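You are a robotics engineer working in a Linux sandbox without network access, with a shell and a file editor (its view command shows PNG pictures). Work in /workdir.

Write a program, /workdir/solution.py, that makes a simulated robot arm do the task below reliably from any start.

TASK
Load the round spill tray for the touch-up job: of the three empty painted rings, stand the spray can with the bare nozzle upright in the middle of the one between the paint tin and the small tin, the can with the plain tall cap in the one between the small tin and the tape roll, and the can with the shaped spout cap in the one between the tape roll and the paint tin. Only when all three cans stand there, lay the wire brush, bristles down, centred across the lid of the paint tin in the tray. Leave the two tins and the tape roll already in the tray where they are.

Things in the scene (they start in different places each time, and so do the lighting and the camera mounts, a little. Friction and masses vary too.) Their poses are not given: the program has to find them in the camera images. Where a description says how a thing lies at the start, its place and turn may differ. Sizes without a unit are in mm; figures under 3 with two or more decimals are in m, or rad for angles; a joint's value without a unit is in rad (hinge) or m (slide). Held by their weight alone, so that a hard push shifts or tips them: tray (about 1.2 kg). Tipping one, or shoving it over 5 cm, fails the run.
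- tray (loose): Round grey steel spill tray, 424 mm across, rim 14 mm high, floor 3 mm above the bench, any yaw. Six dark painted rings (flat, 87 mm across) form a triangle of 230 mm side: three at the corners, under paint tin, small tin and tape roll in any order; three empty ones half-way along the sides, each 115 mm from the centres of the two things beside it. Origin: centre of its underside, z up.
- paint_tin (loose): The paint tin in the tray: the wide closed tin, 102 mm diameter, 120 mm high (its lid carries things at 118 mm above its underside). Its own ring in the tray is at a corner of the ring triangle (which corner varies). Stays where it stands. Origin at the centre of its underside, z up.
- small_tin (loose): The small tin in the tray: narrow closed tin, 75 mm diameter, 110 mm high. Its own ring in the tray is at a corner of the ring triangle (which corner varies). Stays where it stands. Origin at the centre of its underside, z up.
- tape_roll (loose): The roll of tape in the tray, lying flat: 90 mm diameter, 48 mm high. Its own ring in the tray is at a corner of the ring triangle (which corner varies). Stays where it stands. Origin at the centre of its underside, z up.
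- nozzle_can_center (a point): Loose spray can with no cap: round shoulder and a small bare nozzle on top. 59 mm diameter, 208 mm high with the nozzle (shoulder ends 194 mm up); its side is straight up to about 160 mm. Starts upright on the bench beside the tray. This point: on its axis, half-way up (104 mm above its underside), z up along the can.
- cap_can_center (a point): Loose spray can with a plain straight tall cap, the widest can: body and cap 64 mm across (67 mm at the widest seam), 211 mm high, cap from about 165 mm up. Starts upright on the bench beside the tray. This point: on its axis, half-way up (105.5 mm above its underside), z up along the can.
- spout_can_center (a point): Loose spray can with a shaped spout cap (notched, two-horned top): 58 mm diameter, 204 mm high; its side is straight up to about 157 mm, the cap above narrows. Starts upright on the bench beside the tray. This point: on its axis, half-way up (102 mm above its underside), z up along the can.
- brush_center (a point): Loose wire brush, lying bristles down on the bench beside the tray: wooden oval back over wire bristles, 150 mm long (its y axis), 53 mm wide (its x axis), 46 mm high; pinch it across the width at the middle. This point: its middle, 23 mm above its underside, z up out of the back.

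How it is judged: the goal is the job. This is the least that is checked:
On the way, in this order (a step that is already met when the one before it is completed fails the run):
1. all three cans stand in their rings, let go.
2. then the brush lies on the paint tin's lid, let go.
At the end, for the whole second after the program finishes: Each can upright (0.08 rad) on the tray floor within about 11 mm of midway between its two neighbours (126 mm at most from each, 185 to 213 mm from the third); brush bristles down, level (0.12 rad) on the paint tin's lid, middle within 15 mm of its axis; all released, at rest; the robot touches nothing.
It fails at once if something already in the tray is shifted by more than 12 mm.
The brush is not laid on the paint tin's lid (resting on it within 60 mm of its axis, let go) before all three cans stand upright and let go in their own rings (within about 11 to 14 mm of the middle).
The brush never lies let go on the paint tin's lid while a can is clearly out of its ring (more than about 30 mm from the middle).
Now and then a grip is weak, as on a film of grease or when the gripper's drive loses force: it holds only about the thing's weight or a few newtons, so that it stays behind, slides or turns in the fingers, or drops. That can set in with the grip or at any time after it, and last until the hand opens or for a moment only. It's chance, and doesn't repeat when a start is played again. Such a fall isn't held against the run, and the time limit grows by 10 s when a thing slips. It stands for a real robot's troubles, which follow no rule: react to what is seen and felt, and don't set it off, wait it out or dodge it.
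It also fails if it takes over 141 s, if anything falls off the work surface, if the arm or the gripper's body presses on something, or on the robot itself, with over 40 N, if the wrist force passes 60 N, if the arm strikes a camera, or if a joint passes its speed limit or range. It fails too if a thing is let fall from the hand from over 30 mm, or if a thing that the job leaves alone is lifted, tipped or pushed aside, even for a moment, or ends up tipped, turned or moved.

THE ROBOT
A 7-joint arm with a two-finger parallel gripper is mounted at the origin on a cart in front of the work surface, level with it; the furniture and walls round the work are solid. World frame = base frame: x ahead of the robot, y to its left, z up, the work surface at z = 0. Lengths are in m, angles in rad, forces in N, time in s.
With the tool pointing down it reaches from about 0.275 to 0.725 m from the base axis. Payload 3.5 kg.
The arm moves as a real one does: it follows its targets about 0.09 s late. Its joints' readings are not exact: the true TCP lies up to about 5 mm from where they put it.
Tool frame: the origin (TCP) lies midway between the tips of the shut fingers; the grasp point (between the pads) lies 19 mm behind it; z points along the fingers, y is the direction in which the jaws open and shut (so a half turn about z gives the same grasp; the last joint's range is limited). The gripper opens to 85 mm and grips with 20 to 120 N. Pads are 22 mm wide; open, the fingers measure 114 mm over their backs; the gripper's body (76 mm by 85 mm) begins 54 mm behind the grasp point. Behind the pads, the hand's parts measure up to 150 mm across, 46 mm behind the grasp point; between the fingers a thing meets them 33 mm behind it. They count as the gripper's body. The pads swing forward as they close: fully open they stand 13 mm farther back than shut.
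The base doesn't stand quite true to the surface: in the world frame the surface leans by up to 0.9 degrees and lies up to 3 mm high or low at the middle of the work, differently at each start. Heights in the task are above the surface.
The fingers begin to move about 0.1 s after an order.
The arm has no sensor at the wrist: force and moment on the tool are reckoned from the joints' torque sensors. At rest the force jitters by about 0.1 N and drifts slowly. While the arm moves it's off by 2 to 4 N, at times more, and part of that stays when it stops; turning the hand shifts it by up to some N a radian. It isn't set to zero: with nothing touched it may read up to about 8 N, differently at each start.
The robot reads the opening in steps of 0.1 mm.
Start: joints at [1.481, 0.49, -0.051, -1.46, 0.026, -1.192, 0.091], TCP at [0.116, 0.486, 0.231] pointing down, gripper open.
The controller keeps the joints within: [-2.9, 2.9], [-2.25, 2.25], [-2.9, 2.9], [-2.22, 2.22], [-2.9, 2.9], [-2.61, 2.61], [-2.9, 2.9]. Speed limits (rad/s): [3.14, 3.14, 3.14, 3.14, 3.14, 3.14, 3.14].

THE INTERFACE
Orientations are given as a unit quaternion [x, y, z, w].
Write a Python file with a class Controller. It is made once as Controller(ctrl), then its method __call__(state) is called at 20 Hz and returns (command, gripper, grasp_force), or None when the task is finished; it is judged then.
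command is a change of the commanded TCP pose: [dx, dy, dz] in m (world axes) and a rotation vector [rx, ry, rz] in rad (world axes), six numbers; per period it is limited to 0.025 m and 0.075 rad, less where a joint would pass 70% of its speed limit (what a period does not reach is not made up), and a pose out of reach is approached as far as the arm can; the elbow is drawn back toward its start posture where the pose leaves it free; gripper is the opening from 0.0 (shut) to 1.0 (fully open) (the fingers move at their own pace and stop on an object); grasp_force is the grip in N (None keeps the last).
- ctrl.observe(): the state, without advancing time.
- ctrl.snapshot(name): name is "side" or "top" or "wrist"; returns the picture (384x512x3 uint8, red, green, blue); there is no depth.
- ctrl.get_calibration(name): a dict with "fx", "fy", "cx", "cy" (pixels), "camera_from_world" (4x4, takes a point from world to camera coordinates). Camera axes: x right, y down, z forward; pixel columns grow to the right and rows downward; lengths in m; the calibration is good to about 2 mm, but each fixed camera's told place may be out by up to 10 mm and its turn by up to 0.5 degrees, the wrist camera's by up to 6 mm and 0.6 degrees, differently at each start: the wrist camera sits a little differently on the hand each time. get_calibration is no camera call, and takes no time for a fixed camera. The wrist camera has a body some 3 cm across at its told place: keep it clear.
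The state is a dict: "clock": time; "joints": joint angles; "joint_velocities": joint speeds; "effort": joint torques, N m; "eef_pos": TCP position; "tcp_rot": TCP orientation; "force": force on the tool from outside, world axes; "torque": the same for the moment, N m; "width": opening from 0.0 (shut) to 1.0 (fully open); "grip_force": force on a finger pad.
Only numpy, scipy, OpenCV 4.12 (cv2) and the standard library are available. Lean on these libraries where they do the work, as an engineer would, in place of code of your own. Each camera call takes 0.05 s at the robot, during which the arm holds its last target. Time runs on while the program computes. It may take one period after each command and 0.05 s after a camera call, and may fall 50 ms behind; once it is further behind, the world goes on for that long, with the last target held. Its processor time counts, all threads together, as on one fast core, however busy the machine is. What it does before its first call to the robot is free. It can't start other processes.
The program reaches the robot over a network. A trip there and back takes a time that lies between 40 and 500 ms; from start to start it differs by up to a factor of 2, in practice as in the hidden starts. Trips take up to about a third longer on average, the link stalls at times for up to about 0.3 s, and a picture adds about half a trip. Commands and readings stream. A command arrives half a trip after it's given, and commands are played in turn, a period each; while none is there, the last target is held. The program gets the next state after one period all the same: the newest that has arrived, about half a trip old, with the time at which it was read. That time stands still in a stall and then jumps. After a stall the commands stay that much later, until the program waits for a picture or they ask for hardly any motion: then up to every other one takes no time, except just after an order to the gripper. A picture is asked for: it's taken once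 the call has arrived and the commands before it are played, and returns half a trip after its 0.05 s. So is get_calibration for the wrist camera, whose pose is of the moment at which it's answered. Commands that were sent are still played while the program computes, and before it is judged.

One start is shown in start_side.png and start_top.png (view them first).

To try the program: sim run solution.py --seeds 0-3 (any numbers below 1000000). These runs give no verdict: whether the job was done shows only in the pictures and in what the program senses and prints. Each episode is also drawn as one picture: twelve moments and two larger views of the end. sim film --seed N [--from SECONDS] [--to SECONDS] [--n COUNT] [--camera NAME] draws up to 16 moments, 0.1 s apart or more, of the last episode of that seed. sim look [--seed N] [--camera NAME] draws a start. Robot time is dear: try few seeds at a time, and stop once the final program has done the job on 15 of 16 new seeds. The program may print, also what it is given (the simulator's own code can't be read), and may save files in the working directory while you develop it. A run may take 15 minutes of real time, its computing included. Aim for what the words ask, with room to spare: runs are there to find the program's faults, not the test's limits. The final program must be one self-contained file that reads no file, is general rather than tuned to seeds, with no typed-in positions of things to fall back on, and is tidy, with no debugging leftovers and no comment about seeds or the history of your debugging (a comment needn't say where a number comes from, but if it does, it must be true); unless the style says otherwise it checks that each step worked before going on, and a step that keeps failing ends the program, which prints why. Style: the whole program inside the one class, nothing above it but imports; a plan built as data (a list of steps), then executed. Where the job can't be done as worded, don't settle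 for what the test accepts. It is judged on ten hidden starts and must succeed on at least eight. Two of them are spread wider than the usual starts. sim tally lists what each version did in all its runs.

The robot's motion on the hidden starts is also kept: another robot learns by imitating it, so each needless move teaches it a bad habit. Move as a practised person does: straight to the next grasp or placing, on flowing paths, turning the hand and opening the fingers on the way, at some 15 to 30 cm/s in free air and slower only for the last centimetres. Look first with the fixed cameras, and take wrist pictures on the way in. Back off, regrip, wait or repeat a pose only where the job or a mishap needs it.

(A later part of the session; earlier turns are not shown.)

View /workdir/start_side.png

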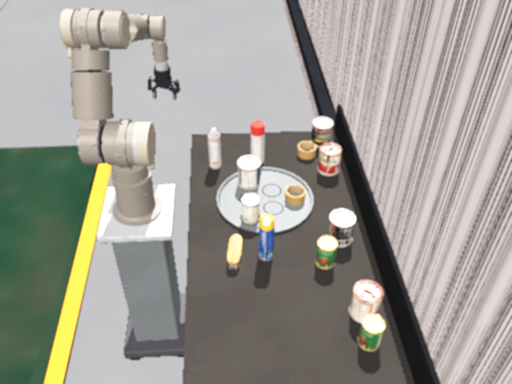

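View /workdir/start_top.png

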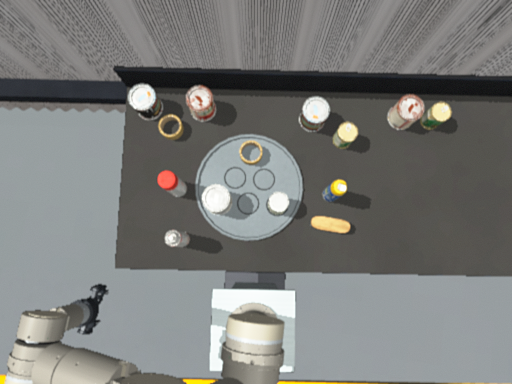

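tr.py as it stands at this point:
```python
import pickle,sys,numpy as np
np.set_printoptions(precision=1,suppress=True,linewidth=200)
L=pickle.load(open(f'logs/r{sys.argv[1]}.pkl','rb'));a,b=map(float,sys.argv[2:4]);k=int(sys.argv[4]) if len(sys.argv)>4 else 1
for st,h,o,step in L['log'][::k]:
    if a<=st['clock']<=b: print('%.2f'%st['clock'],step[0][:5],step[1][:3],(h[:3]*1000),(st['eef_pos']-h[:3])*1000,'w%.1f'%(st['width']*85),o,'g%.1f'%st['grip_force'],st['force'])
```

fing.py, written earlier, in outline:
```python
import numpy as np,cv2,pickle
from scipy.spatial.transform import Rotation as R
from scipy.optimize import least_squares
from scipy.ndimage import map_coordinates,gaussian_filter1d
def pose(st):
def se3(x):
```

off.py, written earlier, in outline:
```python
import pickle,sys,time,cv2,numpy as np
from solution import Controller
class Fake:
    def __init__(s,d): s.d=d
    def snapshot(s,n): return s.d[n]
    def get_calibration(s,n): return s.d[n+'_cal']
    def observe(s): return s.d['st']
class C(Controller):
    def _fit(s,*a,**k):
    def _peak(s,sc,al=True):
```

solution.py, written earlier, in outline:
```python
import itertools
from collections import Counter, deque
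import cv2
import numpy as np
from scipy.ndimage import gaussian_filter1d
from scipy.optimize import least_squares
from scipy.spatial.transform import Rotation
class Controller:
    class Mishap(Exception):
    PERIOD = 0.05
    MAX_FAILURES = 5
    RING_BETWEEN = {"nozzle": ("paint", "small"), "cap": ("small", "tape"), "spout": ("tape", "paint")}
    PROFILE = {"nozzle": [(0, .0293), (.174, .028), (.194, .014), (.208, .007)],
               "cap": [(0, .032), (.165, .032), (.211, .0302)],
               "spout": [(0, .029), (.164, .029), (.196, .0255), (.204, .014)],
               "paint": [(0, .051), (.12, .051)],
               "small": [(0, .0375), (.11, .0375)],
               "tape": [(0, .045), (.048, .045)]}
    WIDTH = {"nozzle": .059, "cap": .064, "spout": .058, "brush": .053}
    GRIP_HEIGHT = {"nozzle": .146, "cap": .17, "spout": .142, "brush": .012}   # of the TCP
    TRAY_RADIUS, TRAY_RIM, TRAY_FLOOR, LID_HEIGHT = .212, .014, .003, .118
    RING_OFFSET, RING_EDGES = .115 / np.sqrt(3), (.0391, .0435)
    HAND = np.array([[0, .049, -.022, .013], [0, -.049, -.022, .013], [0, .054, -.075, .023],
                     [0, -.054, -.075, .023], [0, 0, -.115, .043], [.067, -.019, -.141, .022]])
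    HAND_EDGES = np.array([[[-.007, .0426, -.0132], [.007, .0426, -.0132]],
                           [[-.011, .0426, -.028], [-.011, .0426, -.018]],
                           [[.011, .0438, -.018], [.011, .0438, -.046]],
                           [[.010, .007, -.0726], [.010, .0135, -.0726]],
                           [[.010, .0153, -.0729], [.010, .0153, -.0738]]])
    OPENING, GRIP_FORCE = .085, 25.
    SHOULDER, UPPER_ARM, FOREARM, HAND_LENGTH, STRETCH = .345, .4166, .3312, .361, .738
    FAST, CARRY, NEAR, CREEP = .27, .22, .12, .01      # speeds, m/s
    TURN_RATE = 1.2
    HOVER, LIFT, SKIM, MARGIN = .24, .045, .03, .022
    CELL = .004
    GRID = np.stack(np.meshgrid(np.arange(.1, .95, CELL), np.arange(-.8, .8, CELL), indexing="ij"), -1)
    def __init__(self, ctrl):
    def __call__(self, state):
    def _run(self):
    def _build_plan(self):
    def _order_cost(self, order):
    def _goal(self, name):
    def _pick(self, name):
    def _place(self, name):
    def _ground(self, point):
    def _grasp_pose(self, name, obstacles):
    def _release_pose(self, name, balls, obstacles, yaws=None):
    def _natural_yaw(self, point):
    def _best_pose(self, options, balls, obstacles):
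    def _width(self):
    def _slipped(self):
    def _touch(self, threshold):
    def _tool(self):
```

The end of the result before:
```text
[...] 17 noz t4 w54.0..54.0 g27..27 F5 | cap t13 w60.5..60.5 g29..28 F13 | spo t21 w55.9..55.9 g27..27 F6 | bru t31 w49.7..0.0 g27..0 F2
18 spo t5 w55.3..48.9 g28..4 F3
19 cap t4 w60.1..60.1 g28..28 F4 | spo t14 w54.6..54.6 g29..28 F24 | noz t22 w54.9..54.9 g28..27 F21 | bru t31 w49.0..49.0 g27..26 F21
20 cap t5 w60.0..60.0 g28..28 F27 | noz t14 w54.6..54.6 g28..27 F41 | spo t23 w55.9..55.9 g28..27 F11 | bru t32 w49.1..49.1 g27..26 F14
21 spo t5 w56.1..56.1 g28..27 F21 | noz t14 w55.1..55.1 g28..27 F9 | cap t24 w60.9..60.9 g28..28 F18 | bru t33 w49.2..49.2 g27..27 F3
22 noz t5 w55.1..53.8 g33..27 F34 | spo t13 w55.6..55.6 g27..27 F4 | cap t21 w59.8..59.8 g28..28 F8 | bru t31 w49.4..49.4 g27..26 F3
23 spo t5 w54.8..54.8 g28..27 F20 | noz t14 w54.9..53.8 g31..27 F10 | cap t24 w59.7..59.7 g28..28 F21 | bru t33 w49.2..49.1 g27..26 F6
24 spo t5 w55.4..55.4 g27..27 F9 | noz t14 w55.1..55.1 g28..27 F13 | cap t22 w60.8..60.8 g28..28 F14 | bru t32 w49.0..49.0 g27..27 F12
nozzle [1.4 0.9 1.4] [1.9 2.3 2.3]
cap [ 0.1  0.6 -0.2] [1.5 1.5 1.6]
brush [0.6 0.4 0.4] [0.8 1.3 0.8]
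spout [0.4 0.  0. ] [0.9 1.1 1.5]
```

```bash
cd /workdir; python3 tr.py 15 32.6 34.2; echo; python3 tr.py 17 31.2 32.4; echo; python3 tr.py 18 5.1 6.8; echo; python3 tr.py 22 4.7 8.5 2 | cut -c1-100; python3 - <<'E'
import pickle,cv2,numpy as np
r=[]
for s in(15,17,18):
    P=pickle.load(open(f'logs/r{s}.pkl','rb'))['pics'];r.append(np.hstack([p['im'][:,:,::-1] for p in P[-3:]]))
cv2.imwrite('pics/a.png',np.vstack(r))
r=[]
for s in(13,14,16,19,20,21,22,23):
    P=[p for p in pickle.load(open(f'logs/r{s}.pkl','rb'))['pics'][3:-2] if p['cam']!='wrist'];r.append(np.hstack([cv2.resize((p['im'][100:270,160:350] if p['cam']=='top' else p['im'][110:280,170:360])[:,:,::-1],None,fx=1.5,fy=1.5) for p in P]))
cv2.imwrite('pics/b.png',np.vstack(r))
E
```

View /workdir/pics/a.png

View /workdir/pics/b.png

```text
32.62 place bru [ 441.5 -410.    17.5] [ -1.   -0.6 -12.4] w49.4 0.0 g17.7 [-2.7 -3.5  2.2]
32.68 place bru [ 441.5 -410.    23. ] [ -0.9  -0.6 -17. ] w49.4 0.0 g15.4 [-2.9 -3.5  1.1]
32.73 place bru [ 441.6 -409.9   28.8] [ -1.1  -0.5 -21. ] w49.4 0.0 g10.2 [-2.5 -3.2  0.1]
32.77 place bru [ 442.  -409.5   34.8] [ -1.7  -0.7 -24.3] w49.2 0.0 g6.2 [-2.  -2.9  0.3]
32.83 place bru [ 443.  -408.5   40.7] [ -2.8  -1.7 -25. ] w48.5 0.0 g12.1 [-3.  -3.2  0. ]
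32.88 place bru [ 445.1 -406.4   46.5] [ -5.   -3.9 -25.2] w47.7 0.0 g16.5 [-2.  -2.5  0.5]
32.92 place bru [ 445.1 -406.4   46.5] [ -5.2  -3.8 -20.1] w47.0 0.0 g17.3 [-2.5 -3.9  1.2]
32.98 place bru [ 445.1 -406.4   46.5] [ -5.4  -3.5 -14. ] w46.2 0.0 g17.5 [-2.8 -2.8  0.1]
33.02 place bru [ 445.1 -406.4   46.5] [-4.7 -3.2 -7.7] w40.8 0.0 g0.0 [-2.1 -3.1  0.1]
33.08 place bru [ 445.1 -406.4   46.5] [-3.3 -2.7 -1.7] w33.0 0.0 g0.0 [-3.2 -3.6  0.8]
33.12 place bru [ 445.1 -406.4   46.5] [-0.4 -2.4  2.5] w25.1 0.0 g0.0 [-2.2 -3.8  3.1]
33.17 place bru [ 445.1 -406.4   46.5] [ 0.7 -1.7  2.9] w17.1 0.0 g0.0 [-2.4 -3.1  3. ]
33.23 place bru [ 445.1 -406.4   46.5] [ 0.  -1.   1.4] w9.1 0.0 g0.0 [-3.3 -3.7  1.5]
33.27 place bru [ 445.1 -406.4   46.5] [ 0.3 -1.   1.4] w1.4 0.0 g0.0 [-3.3 -3.6  2.2]
33.33 place bru [ 445.1 -406.4   46.5] [ 0.8 -0.9  1.7] w0.0 0.0 g0.0 [-2.6 -3.1  2.8]
33.38 place bru [ 445.1 -406.4   46.5] [ 0.3 -0.3  0.7] w0.0 0.0 g0.0 [-2.7 -3.   2. ]
33.43 place bru [ 445.1 -406.4   46.5] [-0.4 -0.   0.1] w0.0 0.0 g0.0 [-2.4 -2.6  2.4]
33.48 place bru [ 445.1 -406.4   46.5] [-0.7 -0.1  0. ] w0.0 0.0 g0.0 [-2.1 -2.4  3.5]
33.53 place bru [ 445.1 -406.4   46.5] [-1.  -0.1 -0.4] w0.0 0.0 g0.0 [-2.3 -2.6  3.4]
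33.58 place bru [ 445.1 -406.4   46.5] [-1.2 -0.1 -0.9] w0.0 0.0 g0.0 [-2.1 -3.1  3.5]
33.62 place bru [ 444.1 -406.9   46.3] [-0.3  0.4 -0.8] w0.0 0.0 g0.0 [-2.3 -3.4  3.5]

31.21 place bru [ 504.4 -419.1   54.6] [ 1.7 -9.4 -8.8] w37.8 0.0 g0.0 [ 5.1 -2.7 -1.7]
31.26 place bru [ 504.4 -419.1   54.6] [ 1.2 -7.9 -2.8] w30.0 0.0 g0.0 [ 4.4 -3.4 -1.8]
31.31 place bru [ 504.4 -419.1   54.6] [ 0.7 -3.7  1.9] w22.0 0.0 g0.0 [ 3.1 -2.5 -1.6]
31.36 place bru [ 504.4 -419.1   54.6] [ 1.7 -0.4  3.8] w14.0 0.0 g0.0 [ 4.7 -2.2 -0.5]
31.41 place bru [ 504.4 -419.1   54.6] [0.9 0.5 2.7] w5.9 0.0 g0.0 [ 5.1 -3.2 -0.6]
31.46 place bru [ 504.4 -419.1   54.6] [-0.6 -0.2  1.6] w0.3 0.0 g0.0 [ 4.  -2.5 -0.4]
31.51 place bru [ 504.4 -419.1   54.6] [-0.2 -0.5  1.7] w0.0 0.0 g0.0 [ 4.8 -2.2  0.3]
31.56 place bru [ 504.4 -419.1   54.6] [ 0.6 -0.   1.4] w0.0 0.0 g0.0 [ 4.8 -2.4 -0.2]
31.61 place bru [ 504.4 -419.1   54.6] [0.8 0.7 0.8] w0.0 0.0 g0.0 [ 5.5 -2.8 -0.8]
31.66 place bru [ 504.4 -419.1   54.6] [0.6 0.7 0.4] w0.0 0.0 g0.0 [ 5.2 -2.7 -0.7]
31.71 place bru [ 504.4 -419.1   54.6] [0.2 0.5 0.2] w0.0 0.0 g0.0 [ 5.1 -3.2 -1. ]
31.77 place bru [ 504.4 -419.1   54.6] [-0.   0.3 -0.1] w0.0 0.0 g0.0 [ 5.  -3.1 -0.8]
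31.81 place bru [ 503.8 -418.7   53.4] [ 0.4 -0.1  1. ] w0.0 0.0 g0.0 [ 5.  -3.  -0.9]

5.13 place spo [423.4 399.7 180.7] [ -0.4   0.5 -19.7] w53.6 0.0 g7.3 [-2.  -2.9 -1.9]
5.18 place spo [423.4 399.7 180.7] [  0.    1.  -13.3] w53.3 0.0 g10.7 [-1.3 -2.4 -1.1]
5.22 place spo [423.4 399.7 180.7] [ 0.4  1.2 -7.9] w52.0 0.0 g10.9 [-0.8 -3.2  1.2]
5.28 place spo [423.4 399.7 180.7] [ 1.3  1.2 -0.7] w49.9 0.0 g11.6 [-0.9 -2.5  2.3]
5.33 place spo [423.4 399.7 180.7] [2.4 0.6 3.1] w48.9 0.0 g28.1 [-0.4 -3.5 -1.5]
5.38 place spo [423.4 399.7 180.7] [3.  0.1 3.6] w48.9 0.0 g28.1 [ 0.3 -3.1 -1.9]
5.43 place spo [423.4 399.7 180.7] [2.3 0.1 2.4] w48.9 0.0 g28.0 [ 0.3 -3.1 -3.1]
5.48 place spo [423.4 399.7 180.7] [1.9 0.4 2.3] w48.9 0.0 g28.0 [-0.4 -3.5 -2.8]
5.53 place spo [423.4 399.7 180.7] [2.  0.6 2.6] w48.9 0.0 g28.1 [-0.  -3.4 -1.8]
5.58 place spo [423.4 399.7 180.7] [1.8 0.3 2. ] w48.9 0.0 g28.0 [ 0.1 -3.1 -2.3]
5.63 place spo [423.4 399.7 180.7] [ 1.6 -0.   1.6] w48.9 0.0 g28.0 [-0.6 -2.7 -2.8]
5.68 place spo [423.4 399.7 180.7] [ 1.5 -0.2  1.6] w48.9 0.0 g28.0 [-0.3 -2.8 -2.1]
5.73 place spo [423.4 399.7 180.7] [ 1.5 -0.2  1.3] w48.9 0.0 g28.0 [-0.3 -2.6 -2.2]
5.78 place spo [423.4 399.7 180.7] [ 1.4 -0.3  1. ] w48.9 0.0 g28.0 [-0.6 -2.2 -2.6]
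5.83 place spo [424.5 399.  180.9] [0.2 0.3 0.6] w48.9 0.0 g28.0 [-0.9 -2.1 -2.2]

5.03 pick noz [581.9 421.5 141.4] [0.3 0.5 1.4] w55.1 0.0 g27.5 [-1.2 -2.1 -4.8]
5.12 place noz [581.9 421.5 142.1] [0.4 0.6 0.8] w55.1 0.0 g27.7 [-1.1 -1.8 -2.5]
5.22 place noz [581.9 421.5 145.8] [ 0.3  0.6 -3. ] w55.1 0.0 g27.7 [-0.8 -1.9 -2.4]
5.33 place noz [581.9 421.5 154.1] [  0.3   0.5 -11.3] w55.1 0.0 g27.7 [-0.6 -2.  -2.3]
5.42 place noz [581.9 421.4 165.4] [  0.3   0.6 -22.6] w55.1 0.0 g27.7 [-0.5 -2.  -2. ]
5.53 place noz [581.8 419.2 176.1] [  0.3   2.9 -33.3] w55.1 0.0 g27.6 [-0.5 -2.  -3. ]
5.62 place noz [581.7 411.1 183.1] [ -0.1  11.2 -40.2] w55.1 0.0 g27.2 [-0.5 -1.4 -8.7]
5.72 place noz [581.4 396.4 185.6] [ -2.   25.3 -38.8] w55.1 0.0 g27.3 [ -1.1  -2.9 -12.1]
5.83 place noz [581.1 377.4 185.6] [ -0.3  44.6 -27.1] w55.1 0.0 g27.3 [ -1.5  -3.3 -12.1]
5.92 place noz [580.7 356.6 185.2] [  1.3  65.3 -13.8] w55.1 0.0 g27.3 [ -0.9  -1.  -10.2]
6.03 place noz [580.3 334.7 184.8] [ 2.5 83.6 -1.6] w55.1 0.0 g27.4 [ -2.4  -1.4 -10.2]
6.06 place noz [579.9 312.8 184.4] [  2.7 103.2   1.1] w55.1 0.0 g27.4 [-1.4  0.2 -9.4]
6.06 place noz [579.5 290.8 184. ] [  3.1 125.2   1.6] w55.1 0.0 g27.4 [-1.4  0.2 -9.4]
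6.33 place noz [579.1 268.8 183.5] [  2.2 100.    3.9] w55.1 0.0 g27.3 [-0.2  0.9 -9.4]
6.42 place noz [578.7 246.8 183.1] [  2.1 100.    4.5] w55.1 0.0 g27.3 [-2.4 -0.  -9.4]
6.53 place noz [578.3 224.8 182.7] [  2.2 100.    4.9] w55.1 0.0 g27.3 [ -1.3  -1.4 -10.5]
6.62 place noz [577.9 202.8 182.3] [  2.2 100.1   5. ] w55.1 0.0 g27.3 [-1.2 -1.3 -9.2]
6.72 place noz [577.5 180.8 181.9] [  2.2 100.2   5.1] w55.1 0.0 g27.3 [-1.1  0.6 -9.9]
6.83 place noz [577.1 158.8 181.4] [  2.2 100.2   5.1] w55.1 0.0 g27.3 [-0.2 -0.7 -9.5]
6.92 place noz [576.8 136.8 181. ] [  2.2 100.3   5.2] w55.1 0.0 g27.3 [-1.9 -0.  -8.5]
7.03 place noz [576.4 114.8 180.5] [  2.2 100.3   5.4] w55.1 0.0 g27.3 [ 0.2 -0.4 -9.7]
7.12 place noz [576.   93.9 179.5] [ 2.2 99.3  6. ] w55.1 0.0 g27.3 [-1.8  0.  -8.9]
7.22 place noz [575.7  78.3 178.2] [ 2.3 92.9  6.6] w55.0 0.0 g26.7 [-1.9  0.2 -7.7]
7.25 place noz [575.6  71.  177.3] [ 2.3 94.8  7.3] w53.9 0.0 g32.6 [ -0.1  -0.9 -18.5]
7.42 place noz [575.5  69.5 177.1] [ 1.3 57.4  5.4] w53.8 0.0 g28.9 [ -1.5  -0.2 -10.8]
7.52 place noz [575.6  70.3 178.2] [ 0.9 36.5  3.6] w53.8 0.0 g28.9 [-1.1 -0.7 -9.6]
8.03 place noz [575.5  70.  176.4] [0.1 1.1 1.8] w53.8 0.0 g28.9 [-2.2 -0.2 -9.4]
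8.13 place noz [575.3  69.  171.1] [0.2 1.7 7. ] w53.8 0.0 g28.9 [-2.1 -0.7 -9. ]
8.23 place noz [575.1  68.  163.2] [ 0.7  2.9 13.5] w53.8 0.0 g28.9 [-1.9 -0.9 -8.3]
8.33 place noz [575.   67.4 156.3] [ 1.4  2.2 17.1] w53.8 0.0 g28.9 [-0.9 -0.7 -6.9]
8.43 place noz [575.   67.3 151.9] [ 0.7  1.  12.7] w53.8 0.0 g28.9 [-3.  -1.5 -8.5]
```

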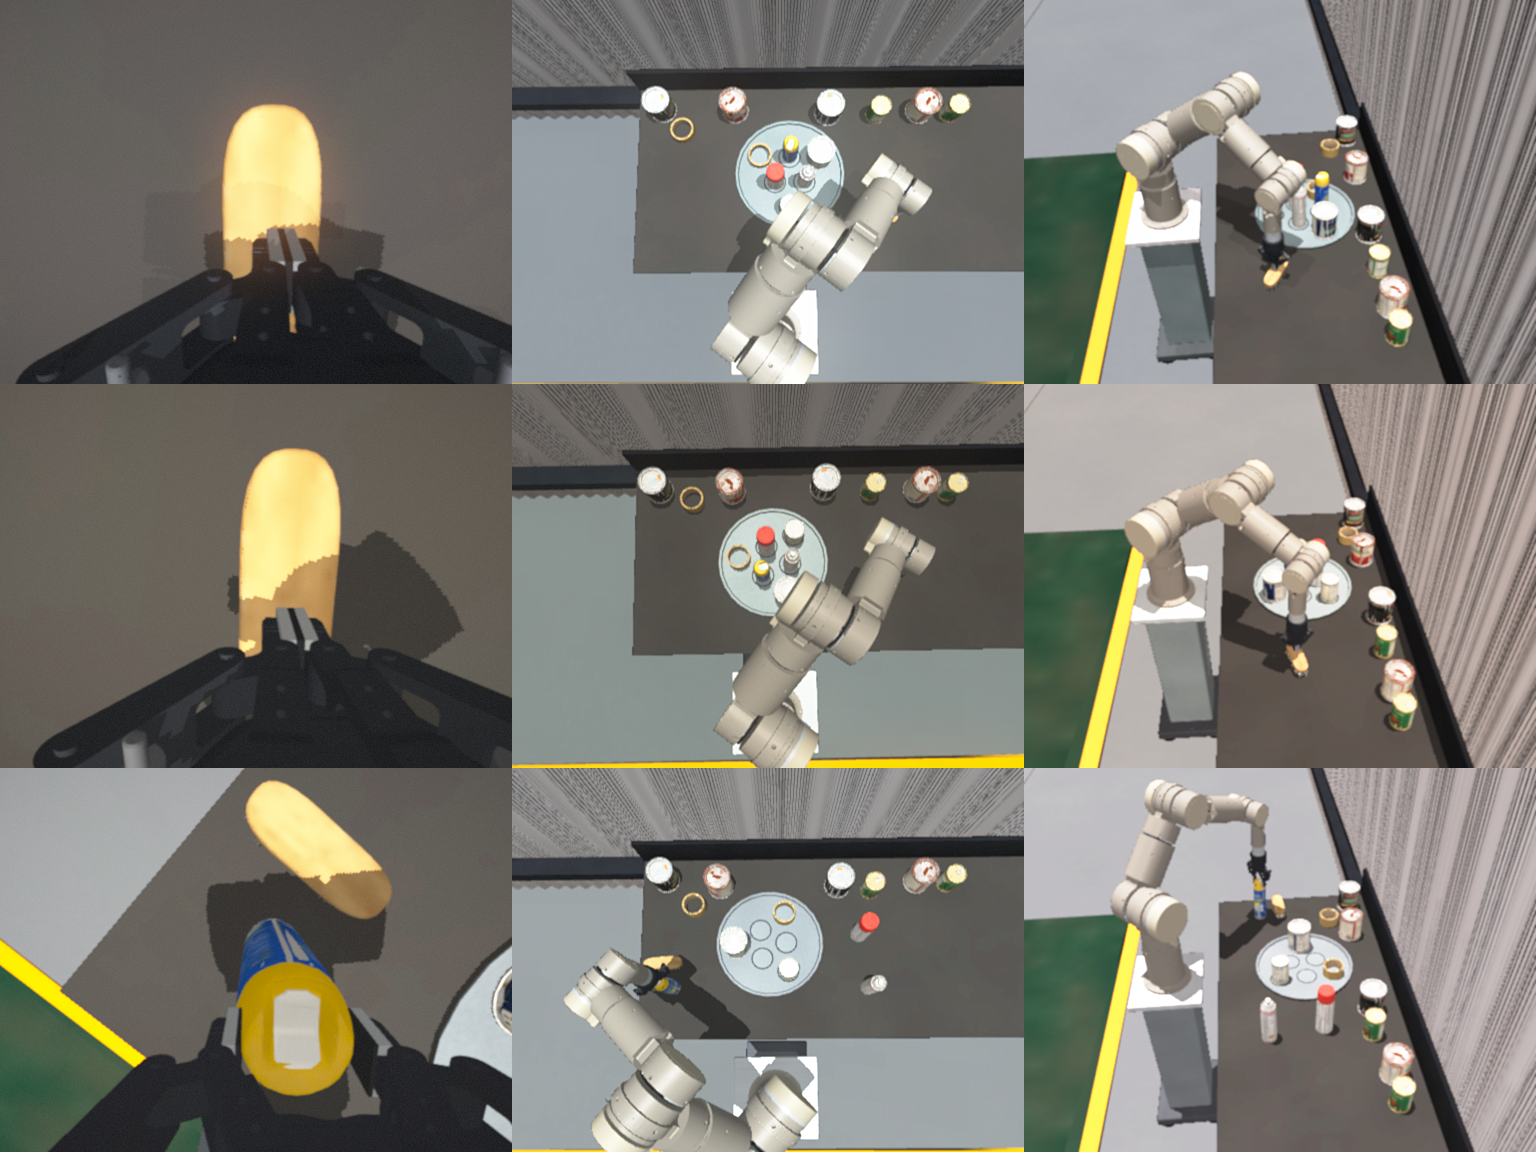

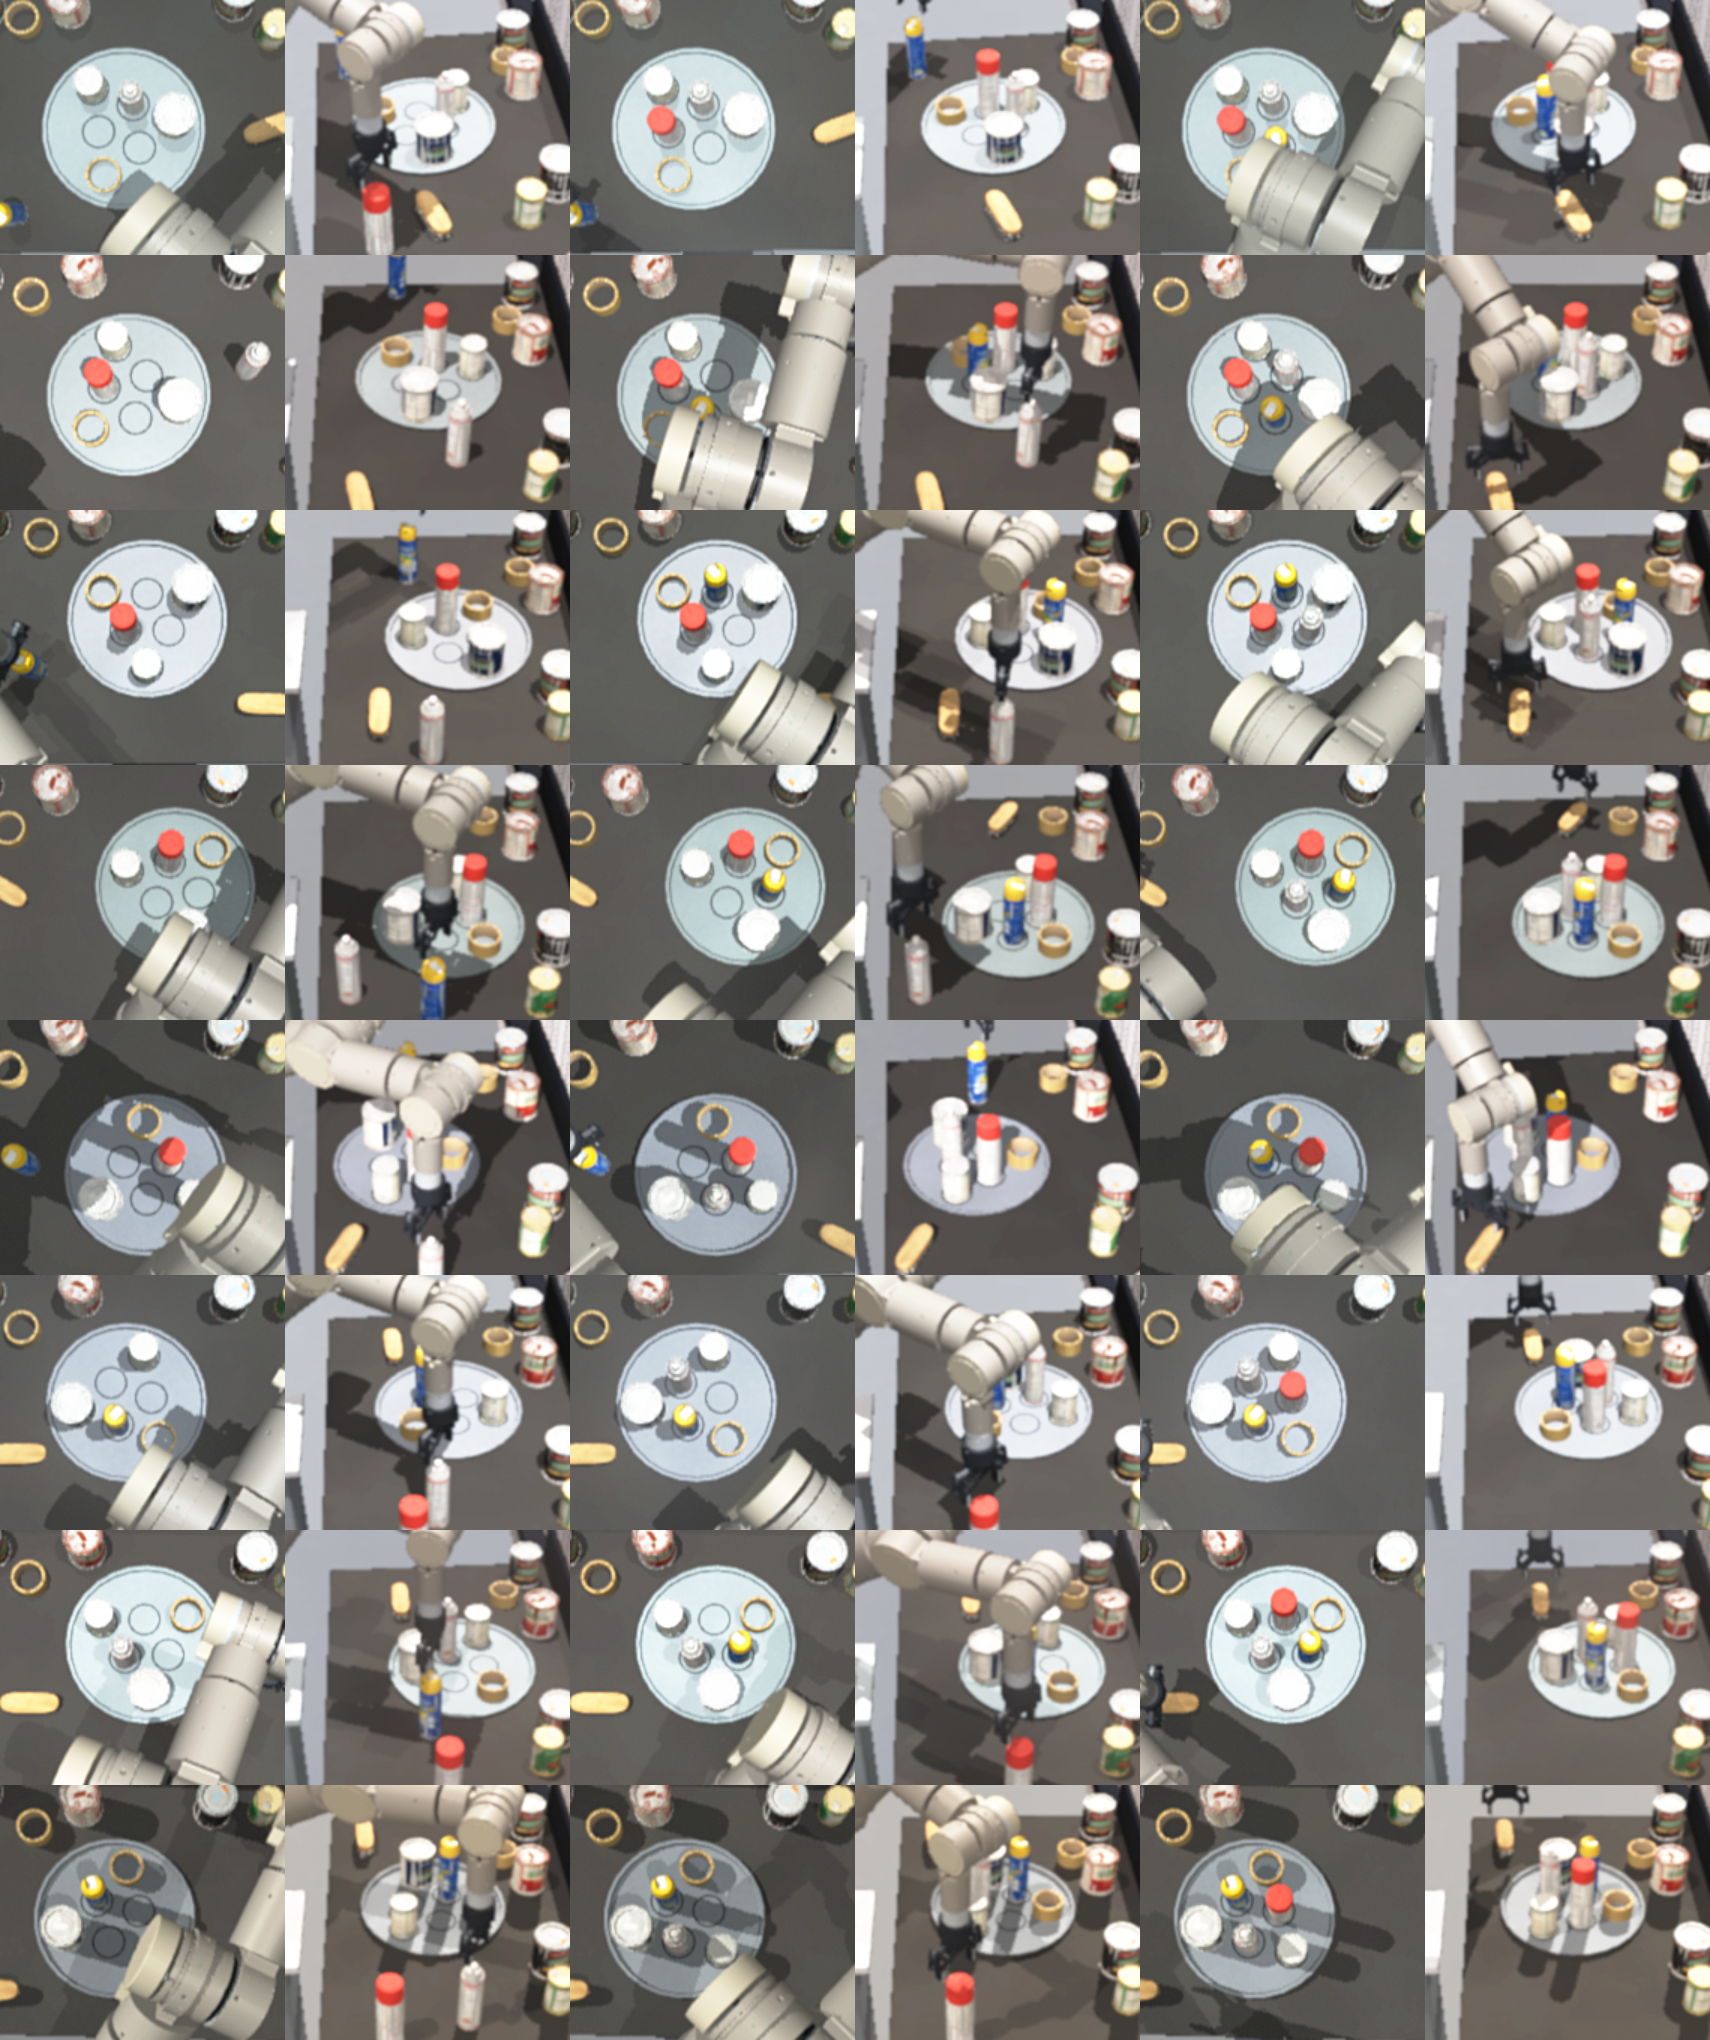

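```bash
cd /workdir; cat > band.py <<'E'
import pickle,numpy as np,cv2
from solution import Controller as C
from fing import pose
np.set_printoptions(precision=1,suppress=True,linewidth=200)
c=C(None);R={};ims={}
for s in [13,14,15,16,17,19,20,21,22,23,24]:
    L=pickle.load(open(f'logs/r{s}.pkl','rb'))
    for p in L['pics']:
        if p['cam']=='wrist' and p['held'] and p['step'][1]!='brush':
            n=p['step'][1];cam=p['cams']['wrist']@p['held']['pose'];cen=np.linalg.inv(cam)[:3,3];a0=np.arctan2(cen[1],cen[0])
            r=dict(cap=.032,spout=.029,nozzle=.029)[n];z=np.arange(.10,.2,.0005);a=a0+np.linspace(-.9,.9,40)
            P=np.stack(np.broadcast_arrays(r*np.cos(a)[None],r*np.sin(a)[None],z[:,None]),-1);uv=c._project(cam,P)
            f=c._sample(c._features(p['im'])['yellow' if n=='spout' else 'red'],uv);g=np.gradient(np.median(f,1));R.setdefault(n,[]).append((z[g.argmax()]*1000,g.max()*10))
            ims.setdefault(n,[]).append(cv2.resize(cv2.remap(p['im'],uv.astype(np.float32),None,1)[::-1,:,::-1],(150,400)))
for n in R: print(n,np.array(R[n]).T)
cv2.imwrite('pics/a.png',np.vstack([np.hstack(v) for v in ims.values()]))
E
python3 band.py; python3 - <<'E'
import off,numpy as np
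for s in (4,5,8,16,22,36):
    got=[]
    class D(off.C):
        def _peak(s,sc,al=True):
            p,v=off.Controller._peak(s,sc,al);got.append((p,off.Controller._peak(s,sc,al&(np.linalg.norm(s.GRID-p,axis=-1)>.07))[0]));return p,v
    o=off.C;off.C=D;c,d=off.load(s);off.C=o;print(s,got[3],c.poses['cap'][:2,3],c.poses['spout'][:2,3],c.poses['brush'][:2,3])
E
```

View /workdir/pics/a.png

```text
nozzle [[170.  165.  162.  164.  171.  166.5 167.5 161.5 163.5 170.5 164. ]
 [  0.6   0.5   0.7   0.6   0.5   0.7   0.6   0.7   0.4   0.8   0.7]]
cap [[167.5 169.  169.  169.5 170.  171.5 169.  170.  168.5 168.  166.5]
 [  0.6   0.4   0.4   0.5   0.5   0.6   0.6   0.6   0.6   0.6   0.6]]
spout [[169.  168.5 161.5 164.  167.5 169.  165.  167.  169.5 168.5 169. ]
 [  1.2   0.9   1.2   1.    1.1   1.3   1.1   1.3   1.1   1.5   1.1]]
4 (array([ 0.512, -0.244]), array([ 0.492, -0.396])) [0.392 0.412] [0.532 0.464] [ 0.5   -0.428]
5 (array([0.472, 0.4  ]), array([ 0.524, -0.336])) [ 0.392 -0.368] [0.308 0.304] [ 0.532 -0.332]
8 (array([ 0.464, -0.42 ]), array([0.512, 0.316])) [0.344 0.252] [ 0.424 -0.308] [0.516 0.324]
16 (array([ 0.496, -0.424]), array([ 0.364, -0.308])) [0.396 0.388] [0.46  0.296] [ 0.368 -0.304]
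22 (array([0.58, 0.42]), array([0.444, 0.308])) [ 0.52  -0.472] [ 0.496 -0.232] [0.448 0.312]
36 (array([ 0.436, -0.344]), array([0.752, 0.156])) [0.492 0.34 ] [0.352 0.316] [ 0.324 -0.368]
```

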